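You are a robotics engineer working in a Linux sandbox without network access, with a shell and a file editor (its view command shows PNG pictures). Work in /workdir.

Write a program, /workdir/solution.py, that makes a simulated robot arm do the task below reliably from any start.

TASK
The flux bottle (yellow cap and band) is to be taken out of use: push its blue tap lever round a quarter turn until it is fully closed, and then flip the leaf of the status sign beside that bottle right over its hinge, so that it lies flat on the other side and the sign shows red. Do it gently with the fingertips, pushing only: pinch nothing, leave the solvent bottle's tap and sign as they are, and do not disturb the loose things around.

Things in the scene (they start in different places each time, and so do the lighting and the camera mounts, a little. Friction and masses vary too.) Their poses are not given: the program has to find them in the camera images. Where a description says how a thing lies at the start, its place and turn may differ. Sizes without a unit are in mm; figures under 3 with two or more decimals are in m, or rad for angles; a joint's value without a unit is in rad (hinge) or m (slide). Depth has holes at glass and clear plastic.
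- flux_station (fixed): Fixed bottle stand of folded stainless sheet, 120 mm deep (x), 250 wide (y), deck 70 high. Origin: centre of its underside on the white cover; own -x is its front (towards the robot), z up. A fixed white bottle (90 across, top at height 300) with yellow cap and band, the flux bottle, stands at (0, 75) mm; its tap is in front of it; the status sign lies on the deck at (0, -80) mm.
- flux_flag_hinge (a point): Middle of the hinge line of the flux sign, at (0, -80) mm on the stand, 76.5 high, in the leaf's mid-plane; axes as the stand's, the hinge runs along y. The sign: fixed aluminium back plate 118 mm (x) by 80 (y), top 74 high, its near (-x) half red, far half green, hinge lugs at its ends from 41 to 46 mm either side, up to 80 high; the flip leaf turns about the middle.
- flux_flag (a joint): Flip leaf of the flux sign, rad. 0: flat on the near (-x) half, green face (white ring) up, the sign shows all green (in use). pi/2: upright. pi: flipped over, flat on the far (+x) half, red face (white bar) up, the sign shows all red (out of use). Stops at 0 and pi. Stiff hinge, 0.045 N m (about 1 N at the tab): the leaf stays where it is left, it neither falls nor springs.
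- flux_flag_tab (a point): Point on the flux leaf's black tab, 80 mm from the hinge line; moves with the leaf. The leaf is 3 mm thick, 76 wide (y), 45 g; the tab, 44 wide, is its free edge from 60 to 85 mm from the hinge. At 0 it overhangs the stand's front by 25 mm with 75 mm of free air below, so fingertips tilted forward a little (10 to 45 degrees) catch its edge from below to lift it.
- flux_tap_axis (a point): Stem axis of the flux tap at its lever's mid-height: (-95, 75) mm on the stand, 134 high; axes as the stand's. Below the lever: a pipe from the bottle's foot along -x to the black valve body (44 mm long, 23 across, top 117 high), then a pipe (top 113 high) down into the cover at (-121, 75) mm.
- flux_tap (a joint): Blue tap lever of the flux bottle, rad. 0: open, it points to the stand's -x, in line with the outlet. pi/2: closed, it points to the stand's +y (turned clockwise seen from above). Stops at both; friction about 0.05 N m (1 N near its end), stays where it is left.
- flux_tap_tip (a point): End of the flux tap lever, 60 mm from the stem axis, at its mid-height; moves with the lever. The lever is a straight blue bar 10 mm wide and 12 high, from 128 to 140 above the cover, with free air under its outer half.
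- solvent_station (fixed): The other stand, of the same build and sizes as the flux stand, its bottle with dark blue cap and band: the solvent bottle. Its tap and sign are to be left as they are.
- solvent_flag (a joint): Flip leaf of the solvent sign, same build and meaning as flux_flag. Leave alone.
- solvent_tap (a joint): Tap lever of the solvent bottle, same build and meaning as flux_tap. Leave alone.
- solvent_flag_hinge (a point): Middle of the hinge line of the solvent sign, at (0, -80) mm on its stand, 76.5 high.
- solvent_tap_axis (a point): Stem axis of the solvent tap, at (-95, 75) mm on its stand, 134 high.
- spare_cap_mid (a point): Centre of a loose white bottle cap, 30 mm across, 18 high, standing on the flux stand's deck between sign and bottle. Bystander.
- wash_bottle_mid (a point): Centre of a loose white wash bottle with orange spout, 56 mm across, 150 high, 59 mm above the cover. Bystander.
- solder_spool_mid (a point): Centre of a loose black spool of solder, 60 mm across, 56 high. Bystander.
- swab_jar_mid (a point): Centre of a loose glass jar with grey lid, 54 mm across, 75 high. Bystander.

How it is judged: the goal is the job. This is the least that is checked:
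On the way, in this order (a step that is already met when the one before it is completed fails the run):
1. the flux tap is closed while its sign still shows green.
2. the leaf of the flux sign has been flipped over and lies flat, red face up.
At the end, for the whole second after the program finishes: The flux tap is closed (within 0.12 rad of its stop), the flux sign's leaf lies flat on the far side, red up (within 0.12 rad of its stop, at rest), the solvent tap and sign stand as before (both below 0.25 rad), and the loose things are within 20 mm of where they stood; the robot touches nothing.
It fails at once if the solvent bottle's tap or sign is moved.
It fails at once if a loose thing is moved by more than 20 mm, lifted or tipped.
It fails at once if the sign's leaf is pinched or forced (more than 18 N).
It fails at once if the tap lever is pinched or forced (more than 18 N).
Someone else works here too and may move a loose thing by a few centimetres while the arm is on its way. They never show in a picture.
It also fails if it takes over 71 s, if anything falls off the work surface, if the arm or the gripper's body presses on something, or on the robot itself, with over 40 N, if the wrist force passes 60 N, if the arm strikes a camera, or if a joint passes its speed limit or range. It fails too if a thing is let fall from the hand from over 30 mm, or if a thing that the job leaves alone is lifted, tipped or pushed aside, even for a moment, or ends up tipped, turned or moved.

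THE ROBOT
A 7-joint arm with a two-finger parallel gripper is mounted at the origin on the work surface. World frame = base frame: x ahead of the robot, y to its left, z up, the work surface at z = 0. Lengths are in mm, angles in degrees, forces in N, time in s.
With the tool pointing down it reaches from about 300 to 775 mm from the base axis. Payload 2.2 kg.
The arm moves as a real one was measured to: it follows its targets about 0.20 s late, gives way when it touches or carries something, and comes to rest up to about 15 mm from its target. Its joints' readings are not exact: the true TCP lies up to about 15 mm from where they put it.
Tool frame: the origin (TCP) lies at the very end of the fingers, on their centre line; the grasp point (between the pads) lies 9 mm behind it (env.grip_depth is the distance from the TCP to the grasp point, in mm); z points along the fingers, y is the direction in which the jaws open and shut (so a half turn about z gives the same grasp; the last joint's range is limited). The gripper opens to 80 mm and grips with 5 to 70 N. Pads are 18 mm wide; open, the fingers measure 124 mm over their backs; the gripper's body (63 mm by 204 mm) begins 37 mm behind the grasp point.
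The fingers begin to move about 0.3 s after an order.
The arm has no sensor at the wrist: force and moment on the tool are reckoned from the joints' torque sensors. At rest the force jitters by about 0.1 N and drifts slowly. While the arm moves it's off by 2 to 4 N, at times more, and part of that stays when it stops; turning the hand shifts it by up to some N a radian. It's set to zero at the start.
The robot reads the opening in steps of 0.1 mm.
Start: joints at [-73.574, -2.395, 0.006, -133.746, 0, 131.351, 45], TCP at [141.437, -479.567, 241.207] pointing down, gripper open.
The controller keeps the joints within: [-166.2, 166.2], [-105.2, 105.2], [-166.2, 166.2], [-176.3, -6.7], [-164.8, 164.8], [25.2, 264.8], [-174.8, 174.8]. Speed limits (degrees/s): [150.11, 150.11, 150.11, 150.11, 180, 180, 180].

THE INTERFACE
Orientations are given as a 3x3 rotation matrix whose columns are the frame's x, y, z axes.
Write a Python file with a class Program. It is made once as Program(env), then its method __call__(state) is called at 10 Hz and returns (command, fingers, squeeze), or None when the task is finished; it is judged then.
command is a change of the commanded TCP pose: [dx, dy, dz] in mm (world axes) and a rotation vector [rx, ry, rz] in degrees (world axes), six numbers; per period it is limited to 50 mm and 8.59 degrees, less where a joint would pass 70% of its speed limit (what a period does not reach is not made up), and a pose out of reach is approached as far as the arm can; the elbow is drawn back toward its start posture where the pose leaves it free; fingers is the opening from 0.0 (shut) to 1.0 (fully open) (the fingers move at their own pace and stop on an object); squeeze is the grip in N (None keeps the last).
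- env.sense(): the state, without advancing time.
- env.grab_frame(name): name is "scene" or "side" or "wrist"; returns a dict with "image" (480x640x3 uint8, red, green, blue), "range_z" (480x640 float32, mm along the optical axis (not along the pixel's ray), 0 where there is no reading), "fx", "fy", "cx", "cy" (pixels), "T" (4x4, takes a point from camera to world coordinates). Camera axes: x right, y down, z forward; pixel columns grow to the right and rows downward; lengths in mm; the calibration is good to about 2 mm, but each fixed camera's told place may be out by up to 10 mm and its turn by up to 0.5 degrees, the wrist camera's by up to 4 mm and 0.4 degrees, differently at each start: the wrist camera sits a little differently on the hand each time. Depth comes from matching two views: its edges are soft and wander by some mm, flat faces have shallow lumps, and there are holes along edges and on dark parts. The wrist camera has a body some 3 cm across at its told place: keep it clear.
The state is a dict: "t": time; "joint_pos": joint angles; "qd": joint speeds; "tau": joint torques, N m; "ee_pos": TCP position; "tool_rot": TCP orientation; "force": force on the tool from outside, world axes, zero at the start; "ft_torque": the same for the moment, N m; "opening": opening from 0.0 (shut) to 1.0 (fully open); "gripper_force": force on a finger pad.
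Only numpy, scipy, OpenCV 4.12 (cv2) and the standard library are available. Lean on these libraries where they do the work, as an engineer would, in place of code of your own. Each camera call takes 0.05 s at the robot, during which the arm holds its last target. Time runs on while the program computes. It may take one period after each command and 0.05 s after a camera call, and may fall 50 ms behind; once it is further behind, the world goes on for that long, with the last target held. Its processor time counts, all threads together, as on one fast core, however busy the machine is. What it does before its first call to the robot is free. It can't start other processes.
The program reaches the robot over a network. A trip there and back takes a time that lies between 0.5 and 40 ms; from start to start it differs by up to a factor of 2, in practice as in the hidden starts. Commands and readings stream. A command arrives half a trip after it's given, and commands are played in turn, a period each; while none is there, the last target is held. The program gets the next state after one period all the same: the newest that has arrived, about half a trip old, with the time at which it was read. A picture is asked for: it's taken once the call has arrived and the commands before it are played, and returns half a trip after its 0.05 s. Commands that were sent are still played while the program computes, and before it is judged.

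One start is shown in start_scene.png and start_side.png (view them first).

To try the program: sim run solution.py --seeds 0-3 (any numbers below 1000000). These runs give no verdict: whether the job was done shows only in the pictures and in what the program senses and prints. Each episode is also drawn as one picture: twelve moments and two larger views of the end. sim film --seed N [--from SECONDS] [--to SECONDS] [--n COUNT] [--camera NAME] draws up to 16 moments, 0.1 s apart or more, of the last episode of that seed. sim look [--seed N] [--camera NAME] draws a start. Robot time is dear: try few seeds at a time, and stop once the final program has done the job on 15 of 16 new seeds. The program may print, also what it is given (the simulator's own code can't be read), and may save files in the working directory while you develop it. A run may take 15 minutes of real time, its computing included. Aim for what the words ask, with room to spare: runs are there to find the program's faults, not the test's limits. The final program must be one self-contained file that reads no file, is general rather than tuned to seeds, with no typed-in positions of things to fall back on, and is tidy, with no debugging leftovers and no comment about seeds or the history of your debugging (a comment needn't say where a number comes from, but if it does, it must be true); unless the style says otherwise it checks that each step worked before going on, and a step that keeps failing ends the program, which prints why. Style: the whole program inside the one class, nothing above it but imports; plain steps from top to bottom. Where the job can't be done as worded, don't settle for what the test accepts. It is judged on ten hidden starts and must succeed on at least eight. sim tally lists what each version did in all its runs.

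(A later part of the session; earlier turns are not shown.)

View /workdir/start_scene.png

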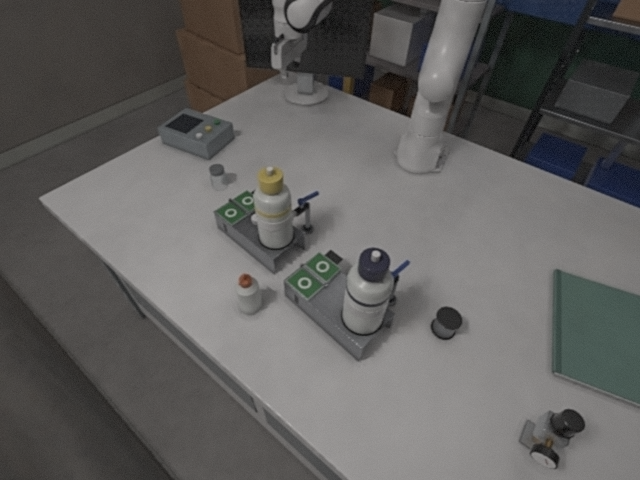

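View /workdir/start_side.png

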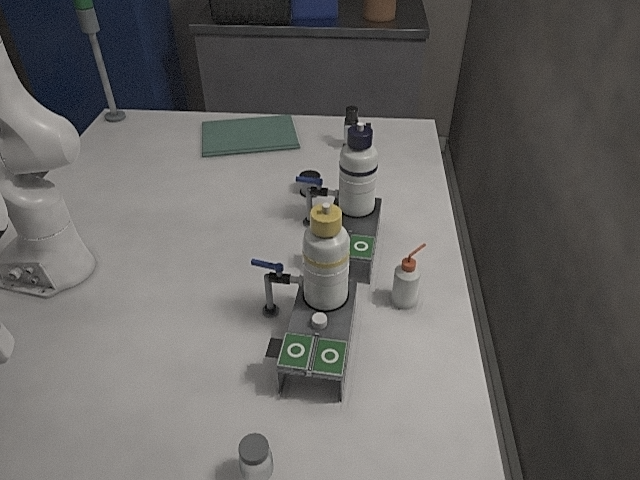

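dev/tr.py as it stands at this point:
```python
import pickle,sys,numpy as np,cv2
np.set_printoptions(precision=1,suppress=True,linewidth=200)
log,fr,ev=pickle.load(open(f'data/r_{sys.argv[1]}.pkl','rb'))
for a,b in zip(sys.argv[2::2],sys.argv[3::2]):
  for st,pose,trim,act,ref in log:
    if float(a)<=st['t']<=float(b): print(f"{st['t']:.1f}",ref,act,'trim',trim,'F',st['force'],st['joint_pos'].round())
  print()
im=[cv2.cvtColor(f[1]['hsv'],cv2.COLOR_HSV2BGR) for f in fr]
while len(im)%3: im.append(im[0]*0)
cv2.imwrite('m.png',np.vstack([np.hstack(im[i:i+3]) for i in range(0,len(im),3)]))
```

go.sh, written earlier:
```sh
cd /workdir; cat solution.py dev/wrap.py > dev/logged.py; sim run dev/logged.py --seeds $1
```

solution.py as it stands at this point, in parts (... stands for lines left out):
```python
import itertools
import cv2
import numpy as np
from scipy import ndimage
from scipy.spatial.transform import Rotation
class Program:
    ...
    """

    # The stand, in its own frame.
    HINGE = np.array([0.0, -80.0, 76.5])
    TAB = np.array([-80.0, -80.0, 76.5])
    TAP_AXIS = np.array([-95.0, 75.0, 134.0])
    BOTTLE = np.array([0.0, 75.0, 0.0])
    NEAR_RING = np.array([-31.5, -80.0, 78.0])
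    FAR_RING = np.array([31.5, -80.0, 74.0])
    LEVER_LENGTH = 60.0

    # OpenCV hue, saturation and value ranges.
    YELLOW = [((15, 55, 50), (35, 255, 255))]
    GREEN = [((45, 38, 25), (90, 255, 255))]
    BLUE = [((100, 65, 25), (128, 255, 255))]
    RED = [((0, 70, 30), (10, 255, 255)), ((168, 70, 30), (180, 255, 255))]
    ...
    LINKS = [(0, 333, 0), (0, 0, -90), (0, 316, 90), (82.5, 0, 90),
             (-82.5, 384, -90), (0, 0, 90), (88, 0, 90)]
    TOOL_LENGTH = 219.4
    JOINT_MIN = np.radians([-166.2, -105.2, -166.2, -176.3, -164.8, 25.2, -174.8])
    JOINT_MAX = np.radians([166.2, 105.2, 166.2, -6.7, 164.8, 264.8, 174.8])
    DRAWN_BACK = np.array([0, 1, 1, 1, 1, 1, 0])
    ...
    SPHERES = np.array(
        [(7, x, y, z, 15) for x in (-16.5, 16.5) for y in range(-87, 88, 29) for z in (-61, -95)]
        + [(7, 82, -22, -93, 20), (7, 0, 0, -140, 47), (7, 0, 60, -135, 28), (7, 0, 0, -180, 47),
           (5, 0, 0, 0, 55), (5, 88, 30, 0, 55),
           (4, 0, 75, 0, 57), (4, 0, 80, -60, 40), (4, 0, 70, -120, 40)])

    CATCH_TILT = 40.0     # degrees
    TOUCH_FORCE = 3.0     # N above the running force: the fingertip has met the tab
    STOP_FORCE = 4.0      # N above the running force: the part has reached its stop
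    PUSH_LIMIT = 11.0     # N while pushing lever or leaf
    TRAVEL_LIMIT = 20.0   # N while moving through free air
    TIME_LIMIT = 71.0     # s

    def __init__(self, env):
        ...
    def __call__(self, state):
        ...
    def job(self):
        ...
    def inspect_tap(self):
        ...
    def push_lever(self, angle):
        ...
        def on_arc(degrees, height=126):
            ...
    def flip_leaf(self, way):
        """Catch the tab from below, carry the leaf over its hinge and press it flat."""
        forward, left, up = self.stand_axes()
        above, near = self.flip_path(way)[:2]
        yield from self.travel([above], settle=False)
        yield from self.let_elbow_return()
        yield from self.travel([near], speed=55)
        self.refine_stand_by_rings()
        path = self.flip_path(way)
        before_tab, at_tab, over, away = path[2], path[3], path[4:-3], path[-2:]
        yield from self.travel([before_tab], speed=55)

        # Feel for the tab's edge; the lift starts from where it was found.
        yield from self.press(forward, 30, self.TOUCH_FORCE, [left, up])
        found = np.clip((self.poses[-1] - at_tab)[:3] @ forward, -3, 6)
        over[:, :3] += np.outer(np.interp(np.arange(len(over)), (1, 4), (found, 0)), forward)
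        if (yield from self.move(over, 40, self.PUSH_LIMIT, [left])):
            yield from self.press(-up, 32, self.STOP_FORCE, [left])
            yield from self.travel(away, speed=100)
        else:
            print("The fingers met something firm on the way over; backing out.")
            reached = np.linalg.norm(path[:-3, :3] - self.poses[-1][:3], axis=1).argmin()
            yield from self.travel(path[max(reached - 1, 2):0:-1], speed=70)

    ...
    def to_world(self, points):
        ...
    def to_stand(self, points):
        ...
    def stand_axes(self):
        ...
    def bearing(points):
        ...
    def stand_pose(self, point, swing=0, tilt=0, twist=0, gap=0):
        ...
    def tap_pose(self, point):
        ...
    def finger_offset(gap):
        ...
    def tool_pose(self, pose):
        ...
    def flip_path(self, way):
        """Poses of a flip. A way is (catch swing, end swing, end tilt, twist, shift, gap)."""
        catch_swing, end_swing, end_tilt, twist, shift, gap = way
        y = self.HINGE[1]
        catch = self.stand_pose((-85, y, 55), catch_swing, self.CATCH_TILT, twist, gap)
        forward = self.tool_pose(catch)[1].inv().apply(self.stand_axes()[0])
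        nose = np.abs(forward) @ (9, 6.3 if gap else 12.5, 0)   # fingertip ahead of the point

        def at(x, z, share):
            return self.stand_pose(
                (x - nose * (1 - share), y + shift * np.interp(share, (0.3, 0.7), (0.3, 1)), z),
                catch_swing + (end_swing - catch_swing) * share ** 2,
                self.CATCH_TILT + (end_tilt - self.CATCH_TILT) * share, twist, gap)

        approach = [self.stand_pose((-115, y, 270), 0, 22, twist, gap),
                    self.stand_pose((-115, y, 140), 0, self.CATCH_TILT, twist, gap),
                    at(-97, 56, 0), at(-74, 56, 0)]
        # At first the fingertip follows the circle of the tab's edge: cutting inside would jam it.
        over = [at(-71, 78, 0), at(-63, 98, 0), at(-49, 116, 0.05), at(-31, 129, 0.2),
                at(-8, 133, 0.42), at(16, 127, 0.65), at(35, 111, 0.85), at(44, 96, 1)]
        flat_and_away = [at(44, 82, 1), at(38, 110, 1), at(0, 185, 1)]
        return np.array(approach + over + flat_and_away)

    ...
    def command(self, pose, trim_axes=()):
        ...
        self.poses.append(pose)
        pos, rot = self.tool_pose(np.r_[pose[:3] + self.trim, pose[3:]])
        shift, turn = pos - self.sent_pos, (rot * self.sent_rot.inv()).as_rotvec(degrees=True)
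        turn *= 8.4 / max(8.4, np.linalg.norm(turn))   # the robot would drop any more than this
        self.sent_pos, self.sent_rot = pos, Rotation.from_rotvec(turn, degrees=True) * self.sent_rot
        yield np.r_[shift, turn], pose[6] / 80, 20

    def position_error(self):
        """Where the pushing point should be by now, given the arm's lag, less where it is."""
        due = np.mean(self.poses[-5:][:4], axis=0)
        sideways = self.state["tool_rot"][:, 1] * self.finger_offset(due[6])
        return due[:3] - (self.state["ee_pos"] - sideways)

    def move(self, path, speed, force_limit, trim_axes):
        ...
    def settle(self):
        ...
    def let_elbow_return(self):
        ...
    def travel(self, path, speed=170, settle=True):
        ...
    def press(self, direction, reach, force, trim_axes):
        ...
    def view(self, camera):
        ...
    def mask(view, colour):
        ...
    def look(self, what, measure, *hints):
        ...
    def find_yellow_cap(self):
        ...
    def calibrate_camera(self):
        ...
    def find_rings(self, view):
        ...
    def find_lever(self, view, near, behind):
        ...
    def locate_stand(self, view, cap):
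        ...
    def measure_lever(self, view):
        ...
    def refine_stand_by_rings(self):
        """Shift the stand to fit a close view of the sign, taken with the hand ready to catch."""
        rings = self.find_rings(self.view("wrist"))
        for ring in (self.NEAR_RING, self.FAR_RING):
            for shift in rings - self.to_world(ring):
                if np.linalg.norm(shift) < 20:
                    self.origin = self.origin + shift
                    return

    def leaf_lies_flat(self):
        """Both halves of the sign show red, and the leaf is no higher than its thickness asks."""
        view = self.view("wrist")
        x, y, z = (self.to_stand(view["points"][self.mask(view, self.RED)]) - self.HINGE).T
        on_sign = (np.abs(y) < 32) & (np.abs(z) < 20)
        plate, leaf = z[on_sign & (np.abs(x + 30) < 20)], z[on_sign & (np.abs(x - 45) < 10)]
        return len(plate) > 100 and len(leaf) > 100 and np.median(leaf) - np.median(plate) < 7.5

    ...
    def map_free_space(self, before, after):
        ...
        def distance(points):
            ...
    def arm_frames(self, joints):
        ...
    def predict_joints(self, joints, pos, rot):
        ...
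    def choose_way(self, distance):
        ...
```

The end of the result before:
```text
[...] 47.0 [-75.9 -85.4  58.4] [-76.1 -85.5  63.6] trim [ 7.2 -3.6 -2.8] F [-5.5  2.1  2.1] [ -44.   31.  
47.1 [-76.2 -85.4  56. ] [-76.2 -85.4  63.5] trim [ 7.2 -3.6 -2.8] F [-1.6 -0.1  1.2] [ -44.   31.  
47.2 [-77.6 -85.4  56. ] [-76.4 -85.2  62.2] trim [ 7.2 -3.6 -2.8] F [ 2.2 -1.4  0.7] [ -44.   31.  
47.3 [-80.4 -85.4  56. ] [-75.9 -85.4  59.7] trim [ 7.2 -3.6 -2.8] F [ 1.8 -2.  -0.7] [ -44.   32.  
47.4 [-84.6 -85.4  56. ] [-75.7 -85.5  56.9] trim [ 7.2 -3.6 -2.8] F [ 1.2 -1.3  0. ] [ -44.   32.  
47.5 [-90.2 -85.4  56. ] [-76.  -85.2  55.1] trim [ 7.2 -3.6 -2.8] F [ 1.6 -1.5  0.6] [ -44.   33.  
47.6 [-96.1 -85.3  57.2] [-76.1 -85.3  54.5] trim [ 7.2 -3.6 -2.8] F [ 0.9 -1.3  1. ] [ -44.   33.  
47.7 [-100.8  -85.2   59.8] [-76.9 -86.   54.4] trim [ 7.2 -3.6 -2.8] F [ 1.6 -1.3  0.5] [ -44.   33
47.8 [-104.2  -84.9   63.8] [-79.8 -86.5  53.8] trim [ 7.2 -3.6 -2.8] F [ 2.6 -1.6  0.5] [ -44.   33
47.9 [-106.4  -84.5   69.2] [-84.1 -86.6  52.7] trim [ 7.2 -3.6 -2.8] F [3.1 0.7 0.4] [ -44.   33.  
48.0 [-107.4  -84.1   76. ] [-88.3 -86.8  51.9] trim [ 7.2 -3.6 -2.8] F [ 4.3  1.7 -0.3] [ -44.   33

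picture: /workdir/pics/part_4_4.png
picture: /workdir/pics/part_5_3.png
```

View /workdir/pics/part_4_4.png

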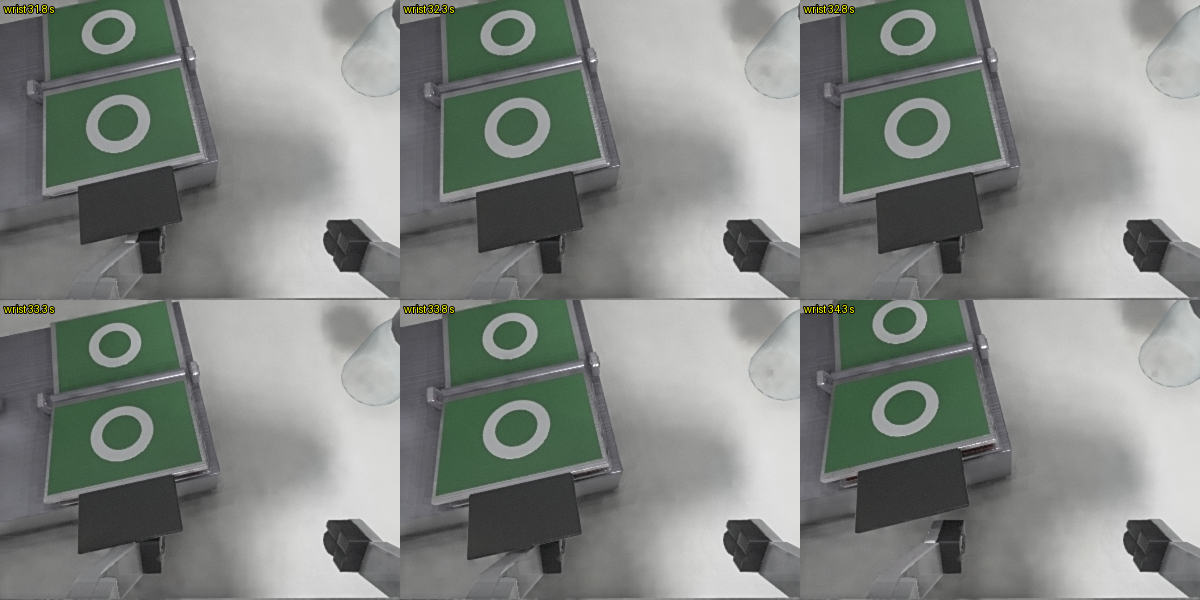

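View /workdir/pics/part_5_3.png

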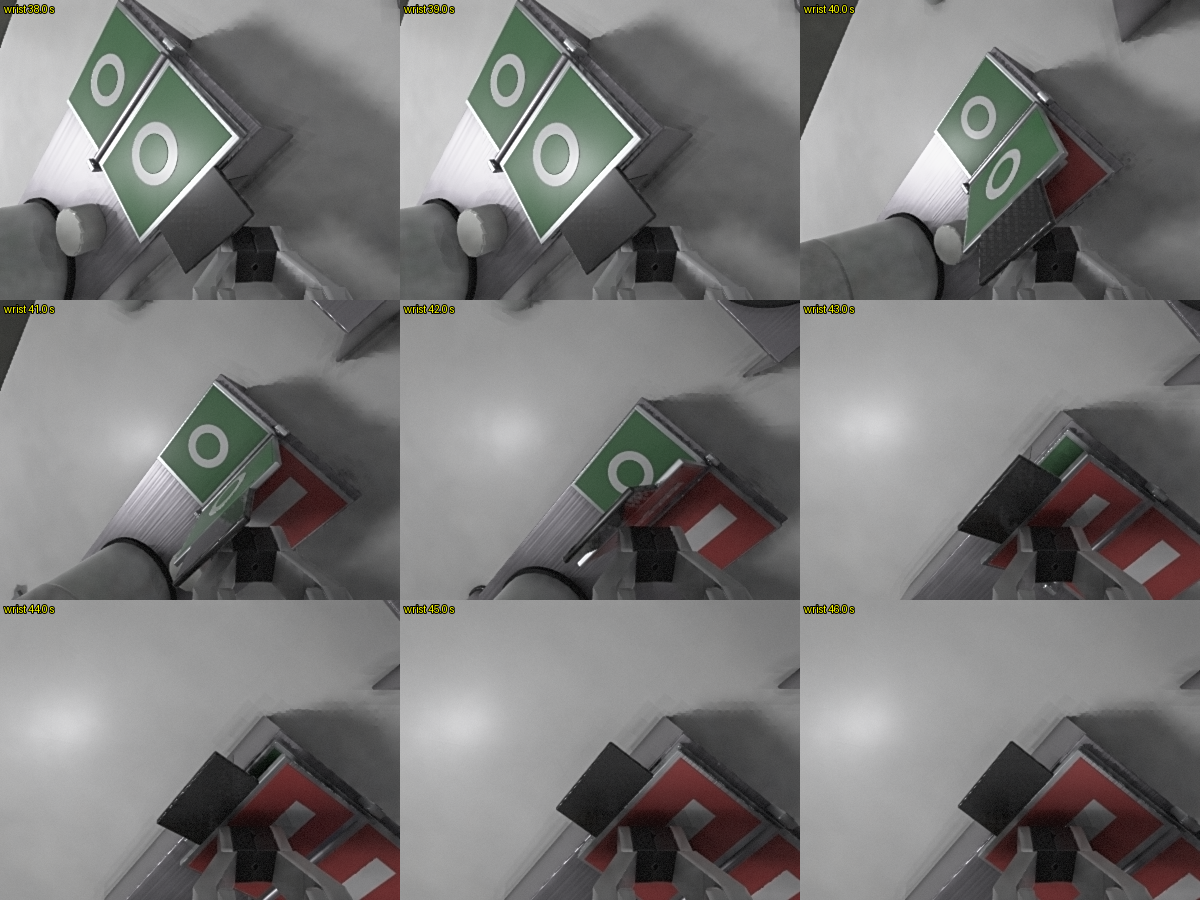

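```bash
cd /workdir; python3 - <<'E'
s=open('solution.py').read()
def rep(a,b):
    global s
    assert a in s,a
    s=s.replace(a,b)
rep('''        found = np.clip((self.poses[-1] - at_tab)[:3] @ forward, -3, 6)
        over[:, :3] += np.outer(np.interp(np.arange(len(over)), (1, 4), (found, 0)), forward)
''','''        found = np.clip((self.pushing_point() - at_tab[:3]) @ forward, -5, 5)
        over[:, :3] += np.outer(np.interp(np.arange(len(over)), (2, 5), (found, 0)), forward)
''')
rep("self.press(forward, 30, self.TOUCH","self.press(forward, 28, self.TOUCH")
rep("self.press(-up, 32,","self.press(-up, 38,")
rep('''        # At first the fingertip follows the circle of the tab's edge: cutting inside would jam it.
        over = [at(-71, 78, 0), at(-63, 98, 0), at(-49, 116, 0.05), at(-31, 129, 0.2),
                at(-8, 133, 0.42), at(16, 127, 0.65), at(35, 111, 0.85), at(44, 96, 1)]
''','''        # Ease off, then stay on the circle of the tab's edge: cutting inside it jams the leaf.
        # The rising arm hangs about 10 mm below these heights.
        over = [at(-78, 62, 0), at(-77, 82, 0), at(-71, 102, 0), at(-58, 120, 0.05),
                at(-37, 134, 0.2), at(-10, 137, 0.42), at(16, 129, 0.65), at(35, 112, 0.85),
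                at(44, 95, 1)]
''')
rep('''        due = np.mean(self.poses[-5:][:4], axis=0)
        sideways = self.state["tool_rot"][:, 1] * self.finger_offset(due[6])
        return due[:3] - (self.state["ee_pos"] - sideways)
''','''        return np.mean(self.poses[-5:][:4], axis=0)[:3] - self.pushing_point()
''')
rep('''    def position_error(self):''','''    def pushing_point(self):
        gap = self.poses[-3:][0][6]
        return self.state["ee_pos"] - self.state["tool_rot"][:, 1] * self.finger_offset(gap)

    def position_error(self):''')
rep("for ring in (self.NEAR_RING, self.FAR_RING):","for ring in (self.FAR_RING, self.NEAR_RING):")
rep("np.median(plate) < 7.5","np.median(plate) < 8")
rep("NEAR_RING = np.array([-31.5, -80.0, 78.0])","NEAR_RING = np.array([-31.5, -80.0, 79.0])")
rep("TOUCH_FORCE = 3.0","TOUCH_FORCE = 2.5")
open('solution.py','w').write(s)
E
rm data/r_*; bash dev/go.sh 3-6
```

```text
seed 3: ran (50.19 s, 0.55 s of it while the program computed)
  peaks (forces smoothed over 0.04 s; joint_speed as a share of its limit): {'wrist_N': 8.25, 'joint_speed': 0.46}
  printed:
    cap 557_245
    4.3 stand True [554.9 174.3  11.4] 3.3 cam [ 0.6  0.3 -2.4]
    6.7 lever 14.7 [-1.   3.4 -4.7]
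    14.2 press 20 [ 1.5  1.   0.4 -0.5  1.8  2.   2.8  3.4  4.3] at [-109.1  112.8  125.6] ref [-95.9 114.9 126. ]
    17.4 lever 88.3 [-0.6  1.1  0.3]
    Tap closed: lever at 88 degrees.
    Flipping with 23 mm of room: (0, -15, 12, -60, 0, 0) 9
    21.6 plan cpu 0.62 [  -0.  -33.    9. -147.   10.  143.   37.]
    33.2 refine [-5.9 -0.7  3. ]
    38.0 press 23 [-1.2 -1.7 -1.1 -0.9 -1.1 -0.9 -0.3  0.9  1.6] at [-88.2 -79.9  54.9] ref [-81.2 -80.   56. ]
    46.1 press 24 [0.7 0.1 0.6 0.5 2.7 3.2 3.7 4.3 4.6] at [ 44.  -80.6  76.7] ref [ 44.  -80.   66.2]
    flat True 5259 2867 5.6
    Sign shows red, leaf flat. Done at 48.8 s.
    qmin [ -74.  -37.  -11. -167.   -4.  112. -135.] qmax [  32.   29.   17. -122.   14.  227.  109.]
seed 4: ran (43.99 s, 0.52 s of it while the program computed)
  peaks (forces smoothed over 0.04 s; joint_speed as a share of its limit): {'wrist_N': 5.73, 'joint_speed': 0.46}
  printed:
    cap 602_-38
    3.9 stand True [ 602.5 -110.7   11.4] -1.8 cam [-1.3  0.5  4. ]
    6.2 lever 16.7 [-0.4  5.2 -4.1]
    13.8 press 20 [1.6 1.9 2.4 2.2 1.4 1.8 3.2 3.6 4.2] at [-107.1  113.5  125.7] ref [-95.9 114.9 126. ]
    17.0 lever 90.7 [-0.6  1.7  0.3]
    Tap closed: lever at 91 degrees.
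    Flipping with 41 mm of room: (12, 15, 12, 10, -18, 80) 8
    21.5 plan cpu 0.69 [ -31.  -19.    9. -136.    6.  146.   40.]
    27.7 refine [-2.8 -1.2  3.2]
    32.1 press 19 [0.4 0.4 0.3 1.2 1.  0.7 1.1 0.4 1.7] at [-83.7 -84.8  56.7] ref [-82.2 -85.4  56. ]
    39.9 press 22 [0.5 1.9 2.4 1.7 2.3 1.5 3.3 3.7 4.1] at [ 45.3 -97.9  75.6] ref [ 44.  -98.   68.6]
    flat True 3286 3020 4.8
    Sign shows red, leaf flat. Done at 42.6 s.
    qmin [ -74.  -19.   -2. -155.  -16.  115. -138.] qmax [  -1.   36.   24. -107.    6.  215.   45.]
seed 5: ran (50.06 s, 0.62 s of it while the program computed)
  peaks (forces smoothed over 0.04 s; joint_speed as a share of its limit): {'wrist_N': 7.45, 'joint_speed': 0.46}
  printed:
    cap 549_246
    4.3 stand True [545.4 183.   10.7] 0.7 cam [2.5 1.1 1.5]
    6.7 lever 16.5 [-1.5  3.1 -4.1]
    14.5 press 22 [-0.7 -0.3  0.   0.3  1.2  1.9  2.3  3.1  3.9] at [-108.8  113.1  125.9] ref [-93.5 114.9 126. ]
    17.7 lever 90.7 [-0.5  1.9  0.4]
    Tap closed: lever at 91 degrees.
    Flipping with 24 mm of room: (0, -15, 12, -60, 0, 0) 9
    21.8 plan cpu 0.78 [   2.  -36.    9. -149.   10.  143.   37.]
    33.5 refine [-4.5 -1.9  2.6]
    38.2 press 23 [ 2.   2.1  0.5  0.7 -0.3  0.2  0.8  0.8  1.8] at [-86.6 -80.4  55.2] ref [-81.2 -80.   56. ]
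    45.9 press 20 [0.3 1.7 1.3 0.6 0.8 1.1 0.5 2.2 3.9] at [ 44.2 -80.5  77.2] ref [ 44. -80.  71.]
    flat True 4941 2859 5.5
    Sign shows red, leaf flat. Done at 48.6 s.
    qmin [ -74.  -38.  -12. -168.   -5.  112. -135.] qmax [  33.   29.   17. -123.   15.  228.  109.]
seed 6: ran (43.05 s, 0.58 s of it while the program computed)
  peaks (forces smoothed over 0.04 s; joint_speed as a share of its limit): {'wrist_N': 6.9, 'joint_speed': 0.46}
  printed:
    cap 667_-108
    3.9 stand True [ 658.2 -190.8   12.2] -3.4 cam [ 0.3  1.2 -3.4]
    6.3 lever 15.3 [-0.2  4.8 -5.2]
    14.3 press 19 [-0.2 -0.6 -0.2 -0.2  1.3  1.6  2.   3.   3.7] at [-108.6  113.6  126.4] ref [-97.1 114.9 126. ]
    17.5 lever 90.4 [-0.4  1.8  0.2]
    Tap closed: lever at 90 degrees.
    Flipping with 33 mm of room: (12, 15, 22, 10, -18, 80) 7
    21.7 plan cpu 0.75 [ -26.   -5.    0. -122.   -1.  145.   44.]
    26.9 refine [-5.1 -1.   3. ]
    31.6 press 22 [-0.  -0.5 -0.9 -0.2  0.6  0.6  1.   1.6  2.4] at [-81.2 -85.5  56.3] ref [-78.9 -85.4  56. ]
    37.0 move v=40 dF=7.6 True
    39.0 press 19 [1.6 1.2 0.1 0.9 2.4 2.2 2.1 3.6 3.9] at [ 46.2 -98.1  78.8] ref [ 44.  -98.   72.2]
    flat True 2935 3082 4.6
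    Sign shows red, leaf flat. Done at 41.6 s.
    qmin [ -74.  -14.   -2. -140.  -12.  112. -143.] qmax [ -8.  46.  21. -94.   5. 205.  45.]
seed 3 drawn, picture: /workdir/pics/film_22_3.png
seed 4 drawn, picture: /workdir/pics/film_22_4.png
seed 5 drawn, picture: /workdir/pics/film_22_5.png
seed 6 drawn, picture: /workdir/pics/film_22_6.png
4 run
```

View /workdir/pics/film_22_5.png

View /workdir/pics/film_22_6.png

```bash
cd /workdir; python3 dev/tr.py 549_246 37.8 41 | cut -c1-90; python3 dev/tr.py 667_-108 31.3 36 | cut -c1-90; python3 dev/tr.py 549_246 9.5 16.2 | cut -c1-90 | awk 'NR%2'; sim film --seed 5 --from 38 --to 41.2 --n 9 --camera wrist
```

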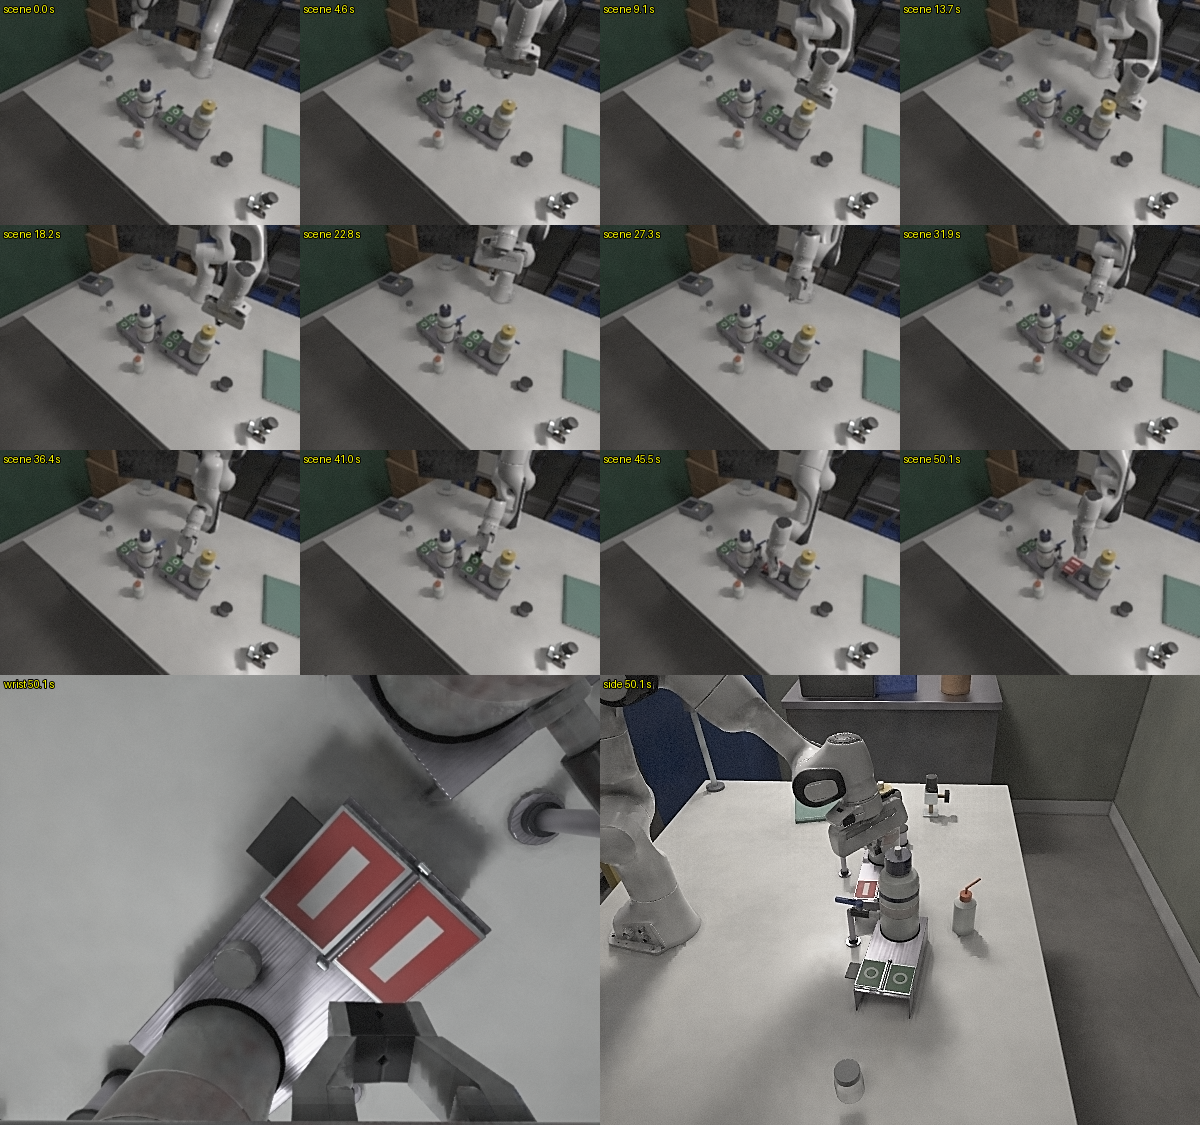

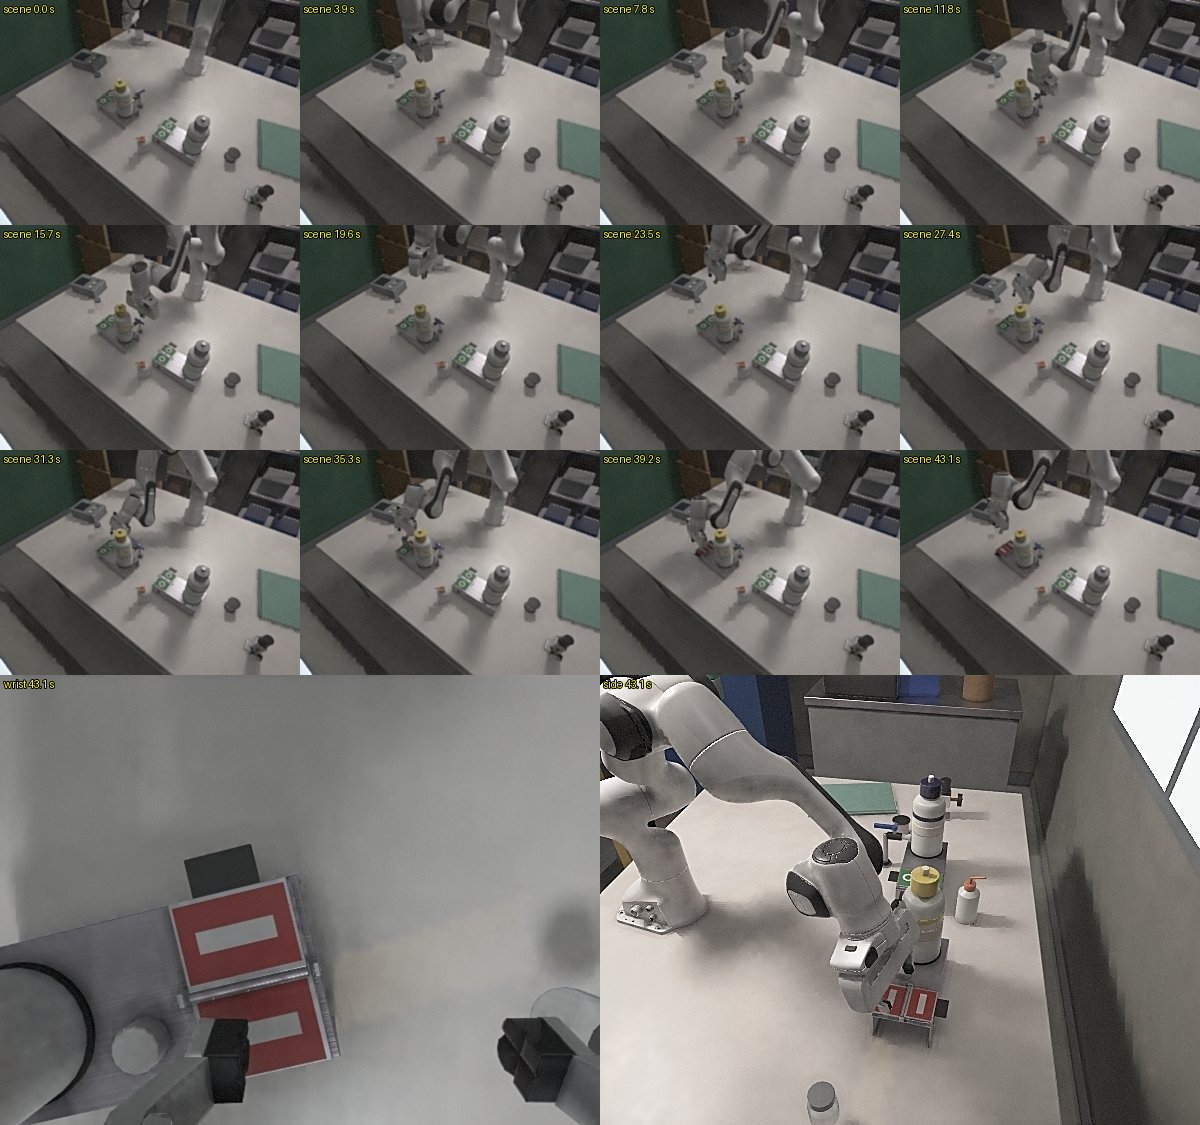

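```text
37.8 [-84.8 -80.   56. ] [-87.6 -80.4  56.4] trim [ 6.4  2.6 -2.9] F [-1.5 -2.5 -2. ] [  1
37.9 [-83.6 -80.   56. ] [-87.2 -80.4  55.9] trim [ 6.4  2.7 -2.9] F [-2.1 -2.5 -1.3] [  1
38.0 [-82.4 -80.   56. ] [-86.9 -80.4  55.5] trim [ 6.4  2.8 -2.8] F [-2.1 -1.6 -1.4] [  1
38.1 [-81.2 -80.   56. ] [-86.6 -80.4  55.2] trim [ 6.4  2.8 -2.7] F [-3.1 -1.5 -0.8] [  1
38.2 [-81.9 -80.   56.4] [-86.3 -80.4  54.9] trim [ 6.4  2.9 -2.7] F [-4.1 -1.7 -0.7] [  1
38.3 [-83.2 -80.   57.3] [-86.1 -80.4  54.6] trim [ 6.4  2.9 -2.7] F [-4.7 -1.9 -1. ] [  1
38.4 [-85.  -80.   58.7] [-86.  -80.3  54.4] trim [ 6.4  3.  -2.7] F [-4.6 -2.2 -1.2] [  1
38.5 [-86.8 -80.   60.9] [-86.1 -80.4  54.4] trim [ 6.4  3.  -2.7] F [-4.6 -2.3 -1.3] [  1
38.6 [-88.5 -80.   63.9] [-86.  -80.3  54.4] trim [ 6.4  3.1 -2.7] F [-4.7 -2.7 -1.4] [  1
38.7 [-89.6 -80.   67.3] [-86.1 -80.3  54.4] trim [ 6.4  3.1 -2.7] F [-4.5 -2.8 -1.5] [  1
38.8 [-89.9 -80.   71. ] [-86.1 -80.2  54.4] trim [ 6.4  3.1 -2.7] F [-4.4 -3.1 -1.7] [  1
38.9 [-89.6 -80.   75. ] [-86.1 -80.2  54.5] trim [ 6.4  3.2 -2.7] F [-4.  -3.  -2.5] [  1
39.0 [-89.2 -80.   79. ] [-86.1 -80.2  55.4] trim [ 6.4  3.2 -2.7] F [-3.8 -2.6 -3. ] [  1
39.1 [-88.6 -80.   82.9] [-85.8 -80.1  57.5] trim [ 6.4  3.2 -2.7] F [-3.4 -3.5 -1.3] [  1
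39.2 [-87.8 -80.   86.8] [-85.3 -80.1  60.8] trim [ 6.4  3.2 -2.7] F [-3.9 -3.4 -1.4] [  1
39.3 [-86.8 -80.   90.7] [-84.6 -80.1  64.8] trim [ 6.4  3.2 -2.7] F [-5.8 -2.5 -1.5] [  1
39.4 [-85.6 -80.   94.5] [-83.6 -80.1  69.2] trim [ 6.4  3.2 -2.7] F [-4.  -2.  -1.9] [  1
39.5 [-84.2 -80.   98.2] [-82.2 -80.1  73.6] trim [ 6.4  3.3 -2.7] F [-3.4 -3.5 -1.7] [  1
39.6 [-82.5 -80.  101.7] [-80.7 -80.   78. ] trim [ 6.4  3.3 -2.7] F [-3.6 -3.7 -1.8] [  1
39.7 [-80.6 -80.  105.2] [-79.  -79.7  82.2] trim [ 6.4  3.2 -2.7] F [-4.4 -2.  -1.3] [  1
39.8 [-78.4 -80.  108.5] [-77.2 -79.5  86.1] trim [ 6.4  3.1 -2.7] F [-2.3 -1.3 -1.7] [  1
39.9 [-76.  -80.  111.7] [-75.6 -79.2  89.7] trim [ 6.4  3.  -2.7] F [-2.5 -2.8 -1. ] [  1
40.0 [-73.5 -80.  114.7] [-74.1 -79.   93.2] trim [ 6.4  2.9 -2.7] F [-2.4 -1.7 -1.5] [  1
40.1 [-70.8 -80.  117.6] [-72.8 -78.9  96.5] trim [ 6.4  2.7 -2.7] F [-1.6 -2.4 -1.9] [  1
40.2 [-67.9 -80.  120.3] [-71.6 -78.9  99.6] trim [ 6.4  2.5 -2.7] F [-2.4 -2.7 -1.1] [  1
40.3 [-64.8 -80.  122.7] [-70.5 -79.  102.7] trim [ 6.4  2.4 -2.7] F [-2.5 -2.2 -0.6] [  1
40.4 [-61.5 -80.  124.9] [-69.  -79.1 105.6] trim [ 6.4  2.2 -2.7] F [-2.2 -3.2 -0.8] [  1
40.5 [-58.1 -80.  127. ] [-66.7 -79.1 108.5] trim [ 6.4  2.1 -2.7] F [-1.4 -2.6 -1.3] [  1
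40.6 [-54.6 -80.  129.1] [-64.  -79.2 111.1] trim [ 6.4  2.  -2.7] F [-1.4 -1.8 -0.4] [  1
40.7 [-51.2 -80.  131. ] [-61.1 -79.1 113.8] trim [ 6.4  1.9 -2.7] F [-3.2 -1.9 -0. ] [  1
40.8 [-47.6 -80.  132.5] [-58.  -78.9 116.2] trim [ 6.4  1.7 -2.7] F [-3.1 -2.1  0.3] [  1
40.9 [-43.8 -80.  133.7] [-54.7 -78.6 118.6] trim [ 6.4  1.5 -2.7] F [-4.8 -2.9  1. ] [  1

31.4 [-80.1 -85.4  56. ] [-81.8 -85.5  56.7] trim [ 7.8 -3.  -1.8] F [-4.8  0.5  0.6] [ -4
31.4 [-78.9 -85.4  56. ] [-81.2 -85.5  56.3] trim [ 7.8 -3.  -1.9] F [-5.6  0.5  0.1] [ -4
31.6 [-79.4 -85.4  56.6] [-80.9 -85.5  55.8] trim [ 7.8 -2.9 -1.9] F [-6.9 -0.1 -0.1] [ -4
31.6 [-80.6 -85.4  57.7] [-80.6 -85.6  55.4] trim [ 7.8 -2.9 -1.9] F [-7.   0.4 -0.4] [ -4
31.8 [-81.7 -85.4  59.6] [-80.4 -85.6  55.1] trim [ 7.8 -2.9 -1.9] F [-7.6  0.  -0.8] [ -4
31.9 [-82.9 -85.4  62.3] [-80.4 -85.6  55.1] trim [ 7.8 -2.8 -1.9] F [-7.5 -0.  -1. ] [ -4
31.9 [-84.  -85.4  65.8] [-80.4 -85.6  55.1] trim [ 7.8 -2.8 -1.9] F [-7.7 -0.1 -1.1] [ -4
32.0 [-84.5 -85.4  69.5] [-80.3 -85.6  55.2] trim [ 7.8 -2.8 -1.9] F [-7.9  0.4 -1.5] [ -4
32.1 [-84.3 -85.4  73.5] [-80.3 -85.8  55.5] trim [ 7.8 -2.7 -1.9] F [-8.5  0.8 -1.4] [ -4
32.2 [-84.  -85.4  77.4] [-80.2 -85.8  56. ] trim [ 7.8 -2.7 -1.9] F [-8.9  0.9 -1.2] [ -4
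32.4 [-83.4 -85.4  81.4] [-80.  -85.9  57. ] trim [ 7.8 -2.6 -1.9] F [-10.4   1.5  -0.8] [
32.5 [-82.7 -85.4  85.3] [-79.8 -85.9  59.4] trim [ 7.8 -2.5 -1.9] F [-8.9  2.4 -0.3] [ -4
32.5 [-81.7 -85.4  89.1] [-79.3 -85.9  63.1] trim [ 7.8 -2.4 -1.9] F [-8.8  2.8 -0.4] [ -4
32.6 [-80.6 -85.4  93. ] [-78.5 -85.9  67.7] trim [ 7.8 -2.4 -1.9] F [-9.   1.6 -0.3] [ -4
32.8 [-79.3 -85.4  96.7] [-77.3 -86.   72.6] trim [ 7.8 -2.3 -1.9] F [-7.4  1.5  0.1] [ -4
32.9 [-77.8 -85.4 100.4] [-75.7 -86.2  77.5] trim [ 7.8 -2.1 -1.9] F [-4.9  3.   0.3] [ -4
33.0 [-76.  -85.4 103.9] [-74.1 -86.2  82.3] trim [ 7.8 -2.  -1.9] F [-4.1  0.7 -1.4] [ -4
33.0 [-74.  -85.4 107.3] [-72.7 -86.1  86.5] trim [ 7.8 -1.9 -1.9] F [-3.  -0.5 -2.7] [ -5
33.1 [-71.7 -85.4 110.6] [-71.6 -85.9  90.2] trim [ 7.8 -1.8 -1.9] F [-2.9  0.2 -3.5] [ -5
33.2 [-69.4 -85.4 113.8] [-70.5 -85.7  93.6] trim [ 7.8 -1.8 -1.9] F [-4.1 -0.2 -1.8] [ -5
33.4 [-66.8 -85.4 116.8] [-69.1 -85.5  96.9] trim [ 7.8 -1.7 -1.9] F [-2.5 -1.  -0.9] [ -5
33.5 [-64.  -85.4 119.6] [-67.2 -85.5 100.2] trim [ 7.8 -1.7 -1.9] F [-2.1 -1.4 -0.1] [ -5
33.5 [-61.1 -85.4 122.2] [-65.  -85.4 103.4] trim [ 7.8 -1.7 -1.9] F [-2.6 -1.7  0. ] [ -5
33.6 [-57.9 -85.4 124.5] [-62.7 -85.5 106.5] trim [ 7.8 -1.7 -1.9] F [-3.9 -1.1 -0.3] [ -5
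33.8 [-54.5 -85.4 126.7] [-60.2 -85.6 109.3] trim [ 7.8 -1.7 -1.9] F [-4.4 -1.   0.6] [ -5
33.9 [-51.1 -85.4 128.9] [-57.6 -85.6 112.1] trim [ 7.8 -1.7 -1.9] F [-3.1 -2.6  2.2] [ -5
34.0 [-47.7 -85.5 130.8] [-54.8 -85.6 114.8] trim [ 7.8 -1.6 -1.9] F [-3.8 -0.8  2.1] [ -5
34.0 [-44.2 -85.6 132.4] [-51.7 -85.6 117.2] trim [ 7.8 -1.6 -1.9] F [-3.  -0.2  1.1] [ -5
34.1 [-40.5 -85.9 133.7] [-48.5 -85.6 119.6] trim [ 7.8 -1.6 -1.9] F [-1.5 -0.3 -0.5] [ -5
34.2 [-36.7 -86.3 134.5] [-45.3 -85.7 121.8] trim [ 7.8 -1.5 -1.9] F [-1.6 -0.  -1.2] [ -5
34.4 [-32.8 -86.8 135.1] [-42.1 -85.9 123.6] trim [ 7.8 -1.5 -1.9] F [-3.2  1.1 -0.7] [ -5
34.5 [-28.9 -87.3 135.5] [-39.1 -86.3 125.2] trim [ 7.8 -1.4 -1.9] F [-1.8  1.7 -0.7] [ -5
34.5 [-24.9 -87.8 135.9] [-35.9 -86.7 126.6] trim [ 7.8 -1.4 -1.9] F [-3.2  0.5 -0.5] [ -5
34.6 [-21.  -88.4 136.2] [-32.4 -86.7 128.4] trim [ 7.8 -1.3 -1.9] F [-3.7  0.8 -1.4] [ -5
34.8 [-17.1 -89.  136.2] [-28.8 -86.6 130.1] trim [ 7.8 -1.4 -1.9] F [-5.6  0.2 -1.9] [ -5
34.9 [-13.3 -89.8 135.9] [-25.5 -86.5 131.8] trim [ 7.8 -1.6 -1.9] F [-6.4 -0.9 -2.6] [ -5
35.0 [ -9.5 -90.6 135.3] [-22.2 -86.5 133.4] trim [ 7.8 -1.8 -1.9] F [-5.5 -0.4 -3.3] [ -4
35.0 [ -5.7 -91.5 134.4] [-18.8 -86.7 134.3] trim [ 7.8 -2.1 -1.9] F [-4.9 -0.7 -1. ] [ -4
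35.1 [ -2.  -92.5 133.3] [-15.1 -86.9 134.7] trim [ 7.8 -2.5 -1.9] F [-5.   1.1 -0.8] [ -4
35.2 [  1.7 -93.5 132.3] [-11.2 -87.5 134.9] trim [ 7.8 -2.9 -1.9] F [-3.8  0.9 -1.1] [ -4
35.4 [  5.5 -94.4 131.2] [ -7.4 -88.6 134.5] trim [ 7.7 -3.3 -1.9] F [-4.4  1.9 -1.4] [ -4
35.5 [  9.1 -95.3 129.8] [ -3.8 -90.  133.6] trim [ 7.7 -3.6 -1.9] F [-3.   1.7 -1.5] [ -4
35.5 [ 12.6 -96.  128.2] [ -0.2 -91.6 132.5] trim [ 7.7 -3.8 -1.9] F [-3.6  1.  -2.5] [ -4
35.6 [ 15.9 -96.5 126.3] [  3.4 -93.1 131.2] trim [ 7.7 -3.9 -1.9] F [-3.7 -1.2 -0.5] [ -4
35.8 [ 19.1 -96.9 124. ] [  7.1 -94.3 129.9] trim [ 7.7 -4.  -1.9] F [-3.6 -0.  -0. ] [ -4
35.9 [ 22.2 -97.1 121.5] [ 10.7 -95.3 128.5] trim [ 7.7 -4.  -1.9] F [-3.7  0.7  0.6] [ -4
36.0 [ 25.3 -97.4 119. ] [ 14.2 -96.  126.8] trim [ 7.7 -4.1 -1.9] F [-4.4  1.6 -0.1] [ -4

9.5 [-137.4   54.8  126. ] [-137.8   54.4  127.3] trim [ 2.6  1.5 -1.6] F [ 3.8 -3.6  1.1]
9.7 [-137.4   54.8  126. ] [-137.7   54.5  125.7] trim [ 2.6  1.5 -1.5] F [ 4.1 -2.8  1.5]
9.9 [-137.7   55.4  126. ] [-137.7   54.6  125.7] trim [ 2.7  1.5 -1.4] F [ 4.2 -2.7  1.5]
10.1 [-138.8   58.7  126. ] [-137.7   54.6  125.7] trim [ 2.7  1.5 -1.3] F [ 4.5 -2.6  1.1
10.3 [-140.5   64.8  126. ] [-138.4   55.8  125.7] trim [ 2.7  1.5 -1.2] F [ 4.7 -3.3  1.1
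10.5 [-141.5   71.6  126. ] [-140.2   59.1  125.7] trim [ 2.7  1.5 -1.1] F [ 4.4 -1.4 -0.4
10.7 [-141.5   78.6  126. ] [-143.    64.   125.8] trim [ 2.7  1.5 -1.1] F [ 4.6 -3.2  0.8
10.9 [-140.5   85.5  126. ] [-144.8   69.4  126.2] trim [ 2.7  1.5 -1.1] F [ 4.1 -4.3  1.7
11.1 [-138.4   92.1  126. ] [-144.    74.1  126.3] trim [ 2.7  1.5 -1.2] F [ 4.3 -4.3  0.1
11.3 [-135.4   98.4  126. ] [-142.3   80.6  126.3] trim [ 2.7  1.5 -1.3] F [ 5.  -4.2 -0.9
11.5 [-131.5  104.1  126. ] [-140.1   87.6  126.2] trim [ 2.7  1.5 -1.3] F [ 4.  -3.5  0. 
11.7 [-126.7  109.2  126. ] [-136.9   94.2  125.9] trim [ 2.7  1.5 -1.3] F [ 1.7 -4.1  0.7
11.9 [-122.5  112.9  126. ] [-132.7  100.4  125.5] trim [ 2.7  1.5 -1.2] F [ 2.3 -3.4 -0.9
12.1 [-120.2  114.6  126. ] [-128.4  105.6  125.2] trim [ 2.7  1.5 -1. ] F [ 3.1 -4.1 -0.4
12.3 [-118.7  114.9  126. ] [-124.8  109.3  124.9] trim [ 2.7  1.5 -0.7] F [ 1.3 -4.  -0.3
12.5 [-116.3  114.9  126. ] [-122.9  111.1  124.8] trim [ 2.7  1.5 -0.3] F [ 1.9 -3.8 -0.6
12.7 [-113.9  114.9  126. ] [-121.1  111.6  124.9] trim [2.7 1.5 0. ] F [ 1.4 -3.4 -0. ] [
12.9 [-111.5  114.9  126. ] [-119.1  112.1  124.9] trim [2.7 1.5 0.3] F [ 1.7 -2.9  0.3] [
13.1 [-109.1  114.9  126. ] [-116.9  112.6  125. ] trim [2.7 1.5 0.6] F [ 1.4 -3.3 -1.1] [
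13.3 [-106.7  114.9  126. ] [-114.6  112.9  125.3] trim [2.7 1.5 0.9] F [ 2.8 -3.9 -1.2] [
13.5 [-104.3  114.9  126. ] [-112.2  113.   125.6] trim [2.7 1.5 1. ] F [ 1.7 -3.4 -2.6] [
13.7 [-101.9  114.9  126. ] [-109.8  113.2  125.8] trim [2.7 1.5 1.1] F [ 2.1 -3.7 -2.2] [
13.9 [-99.5 114.9 126. ] [-109.   113.2  125.8] trim [2.7 1.5 1.1] F [ 1.5 -3.3 -1.3] [  3
14.1 [-97.1 114.9 126. ] [-108.9  113.1  125.8] trim [2.7 1.5 1.2] F [-0.1 -3.5 -0.2] [  3
14.3 [-94.7 114.9 126. ] [-108.8  113.1  125.8] trim [2.7 1.5 1.2] F [-1.3 -3.3 -0.4] [  3
14.5 [-94.9 114.9 126. ] [-108.7  113.1  125.9] trim [2.7 1.5 1.3] F [-2.9 -3.4  0.2] [  3
14.7 [-101.9  114.9  126. ] [-108.7  113.1  125.9] trim [2.7 1.5 1.3] F [-3.4 -3.5  0.2] [
14.9 [-111.5  114.9  129. ] [-108.8  113.2  125.9] trim [2.7 1.5 1.3] F [-2.4 -4.8  0.4] [
15.1 [-116.9  114.9  137.6] [-109.2  113.5  125.8] trim [2.7 1.5 1.3] F [ 1.2 -4.5 -0.9] [
15.3 [-117.5  114.9  151. ] [-110.1  115.9  127.1] trim [2.7 1.5 1.3] F [ 3.5 -2.6 -1.8] [
15.5 [-117.5  114.9  164.4] [-110.2  118.7  135.6] trim [2.7 1.5 1.3] F [ 3.3 -3.1 -0.9] [
15.7 [-117.5  114.9  173. ] [-110.8  118.5  149.7] trim [2.7 1.5 1.3] F [ 2.9 -3.   0.1] [
15.9 [-117.5  114.9  176. ] [-111.6  117.8  162.9] trim [2.7 1.5 1.3] F [ 1.6 -1.8  0.1] [
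16.1 [-117.6  108.7  184.1] [-112.2  117.4  170.3] trim [2.7 1.5 1.3] F [ 2.4 -3.3 -0.1] [
picture: /workdir/pics/part_6_5.png
```

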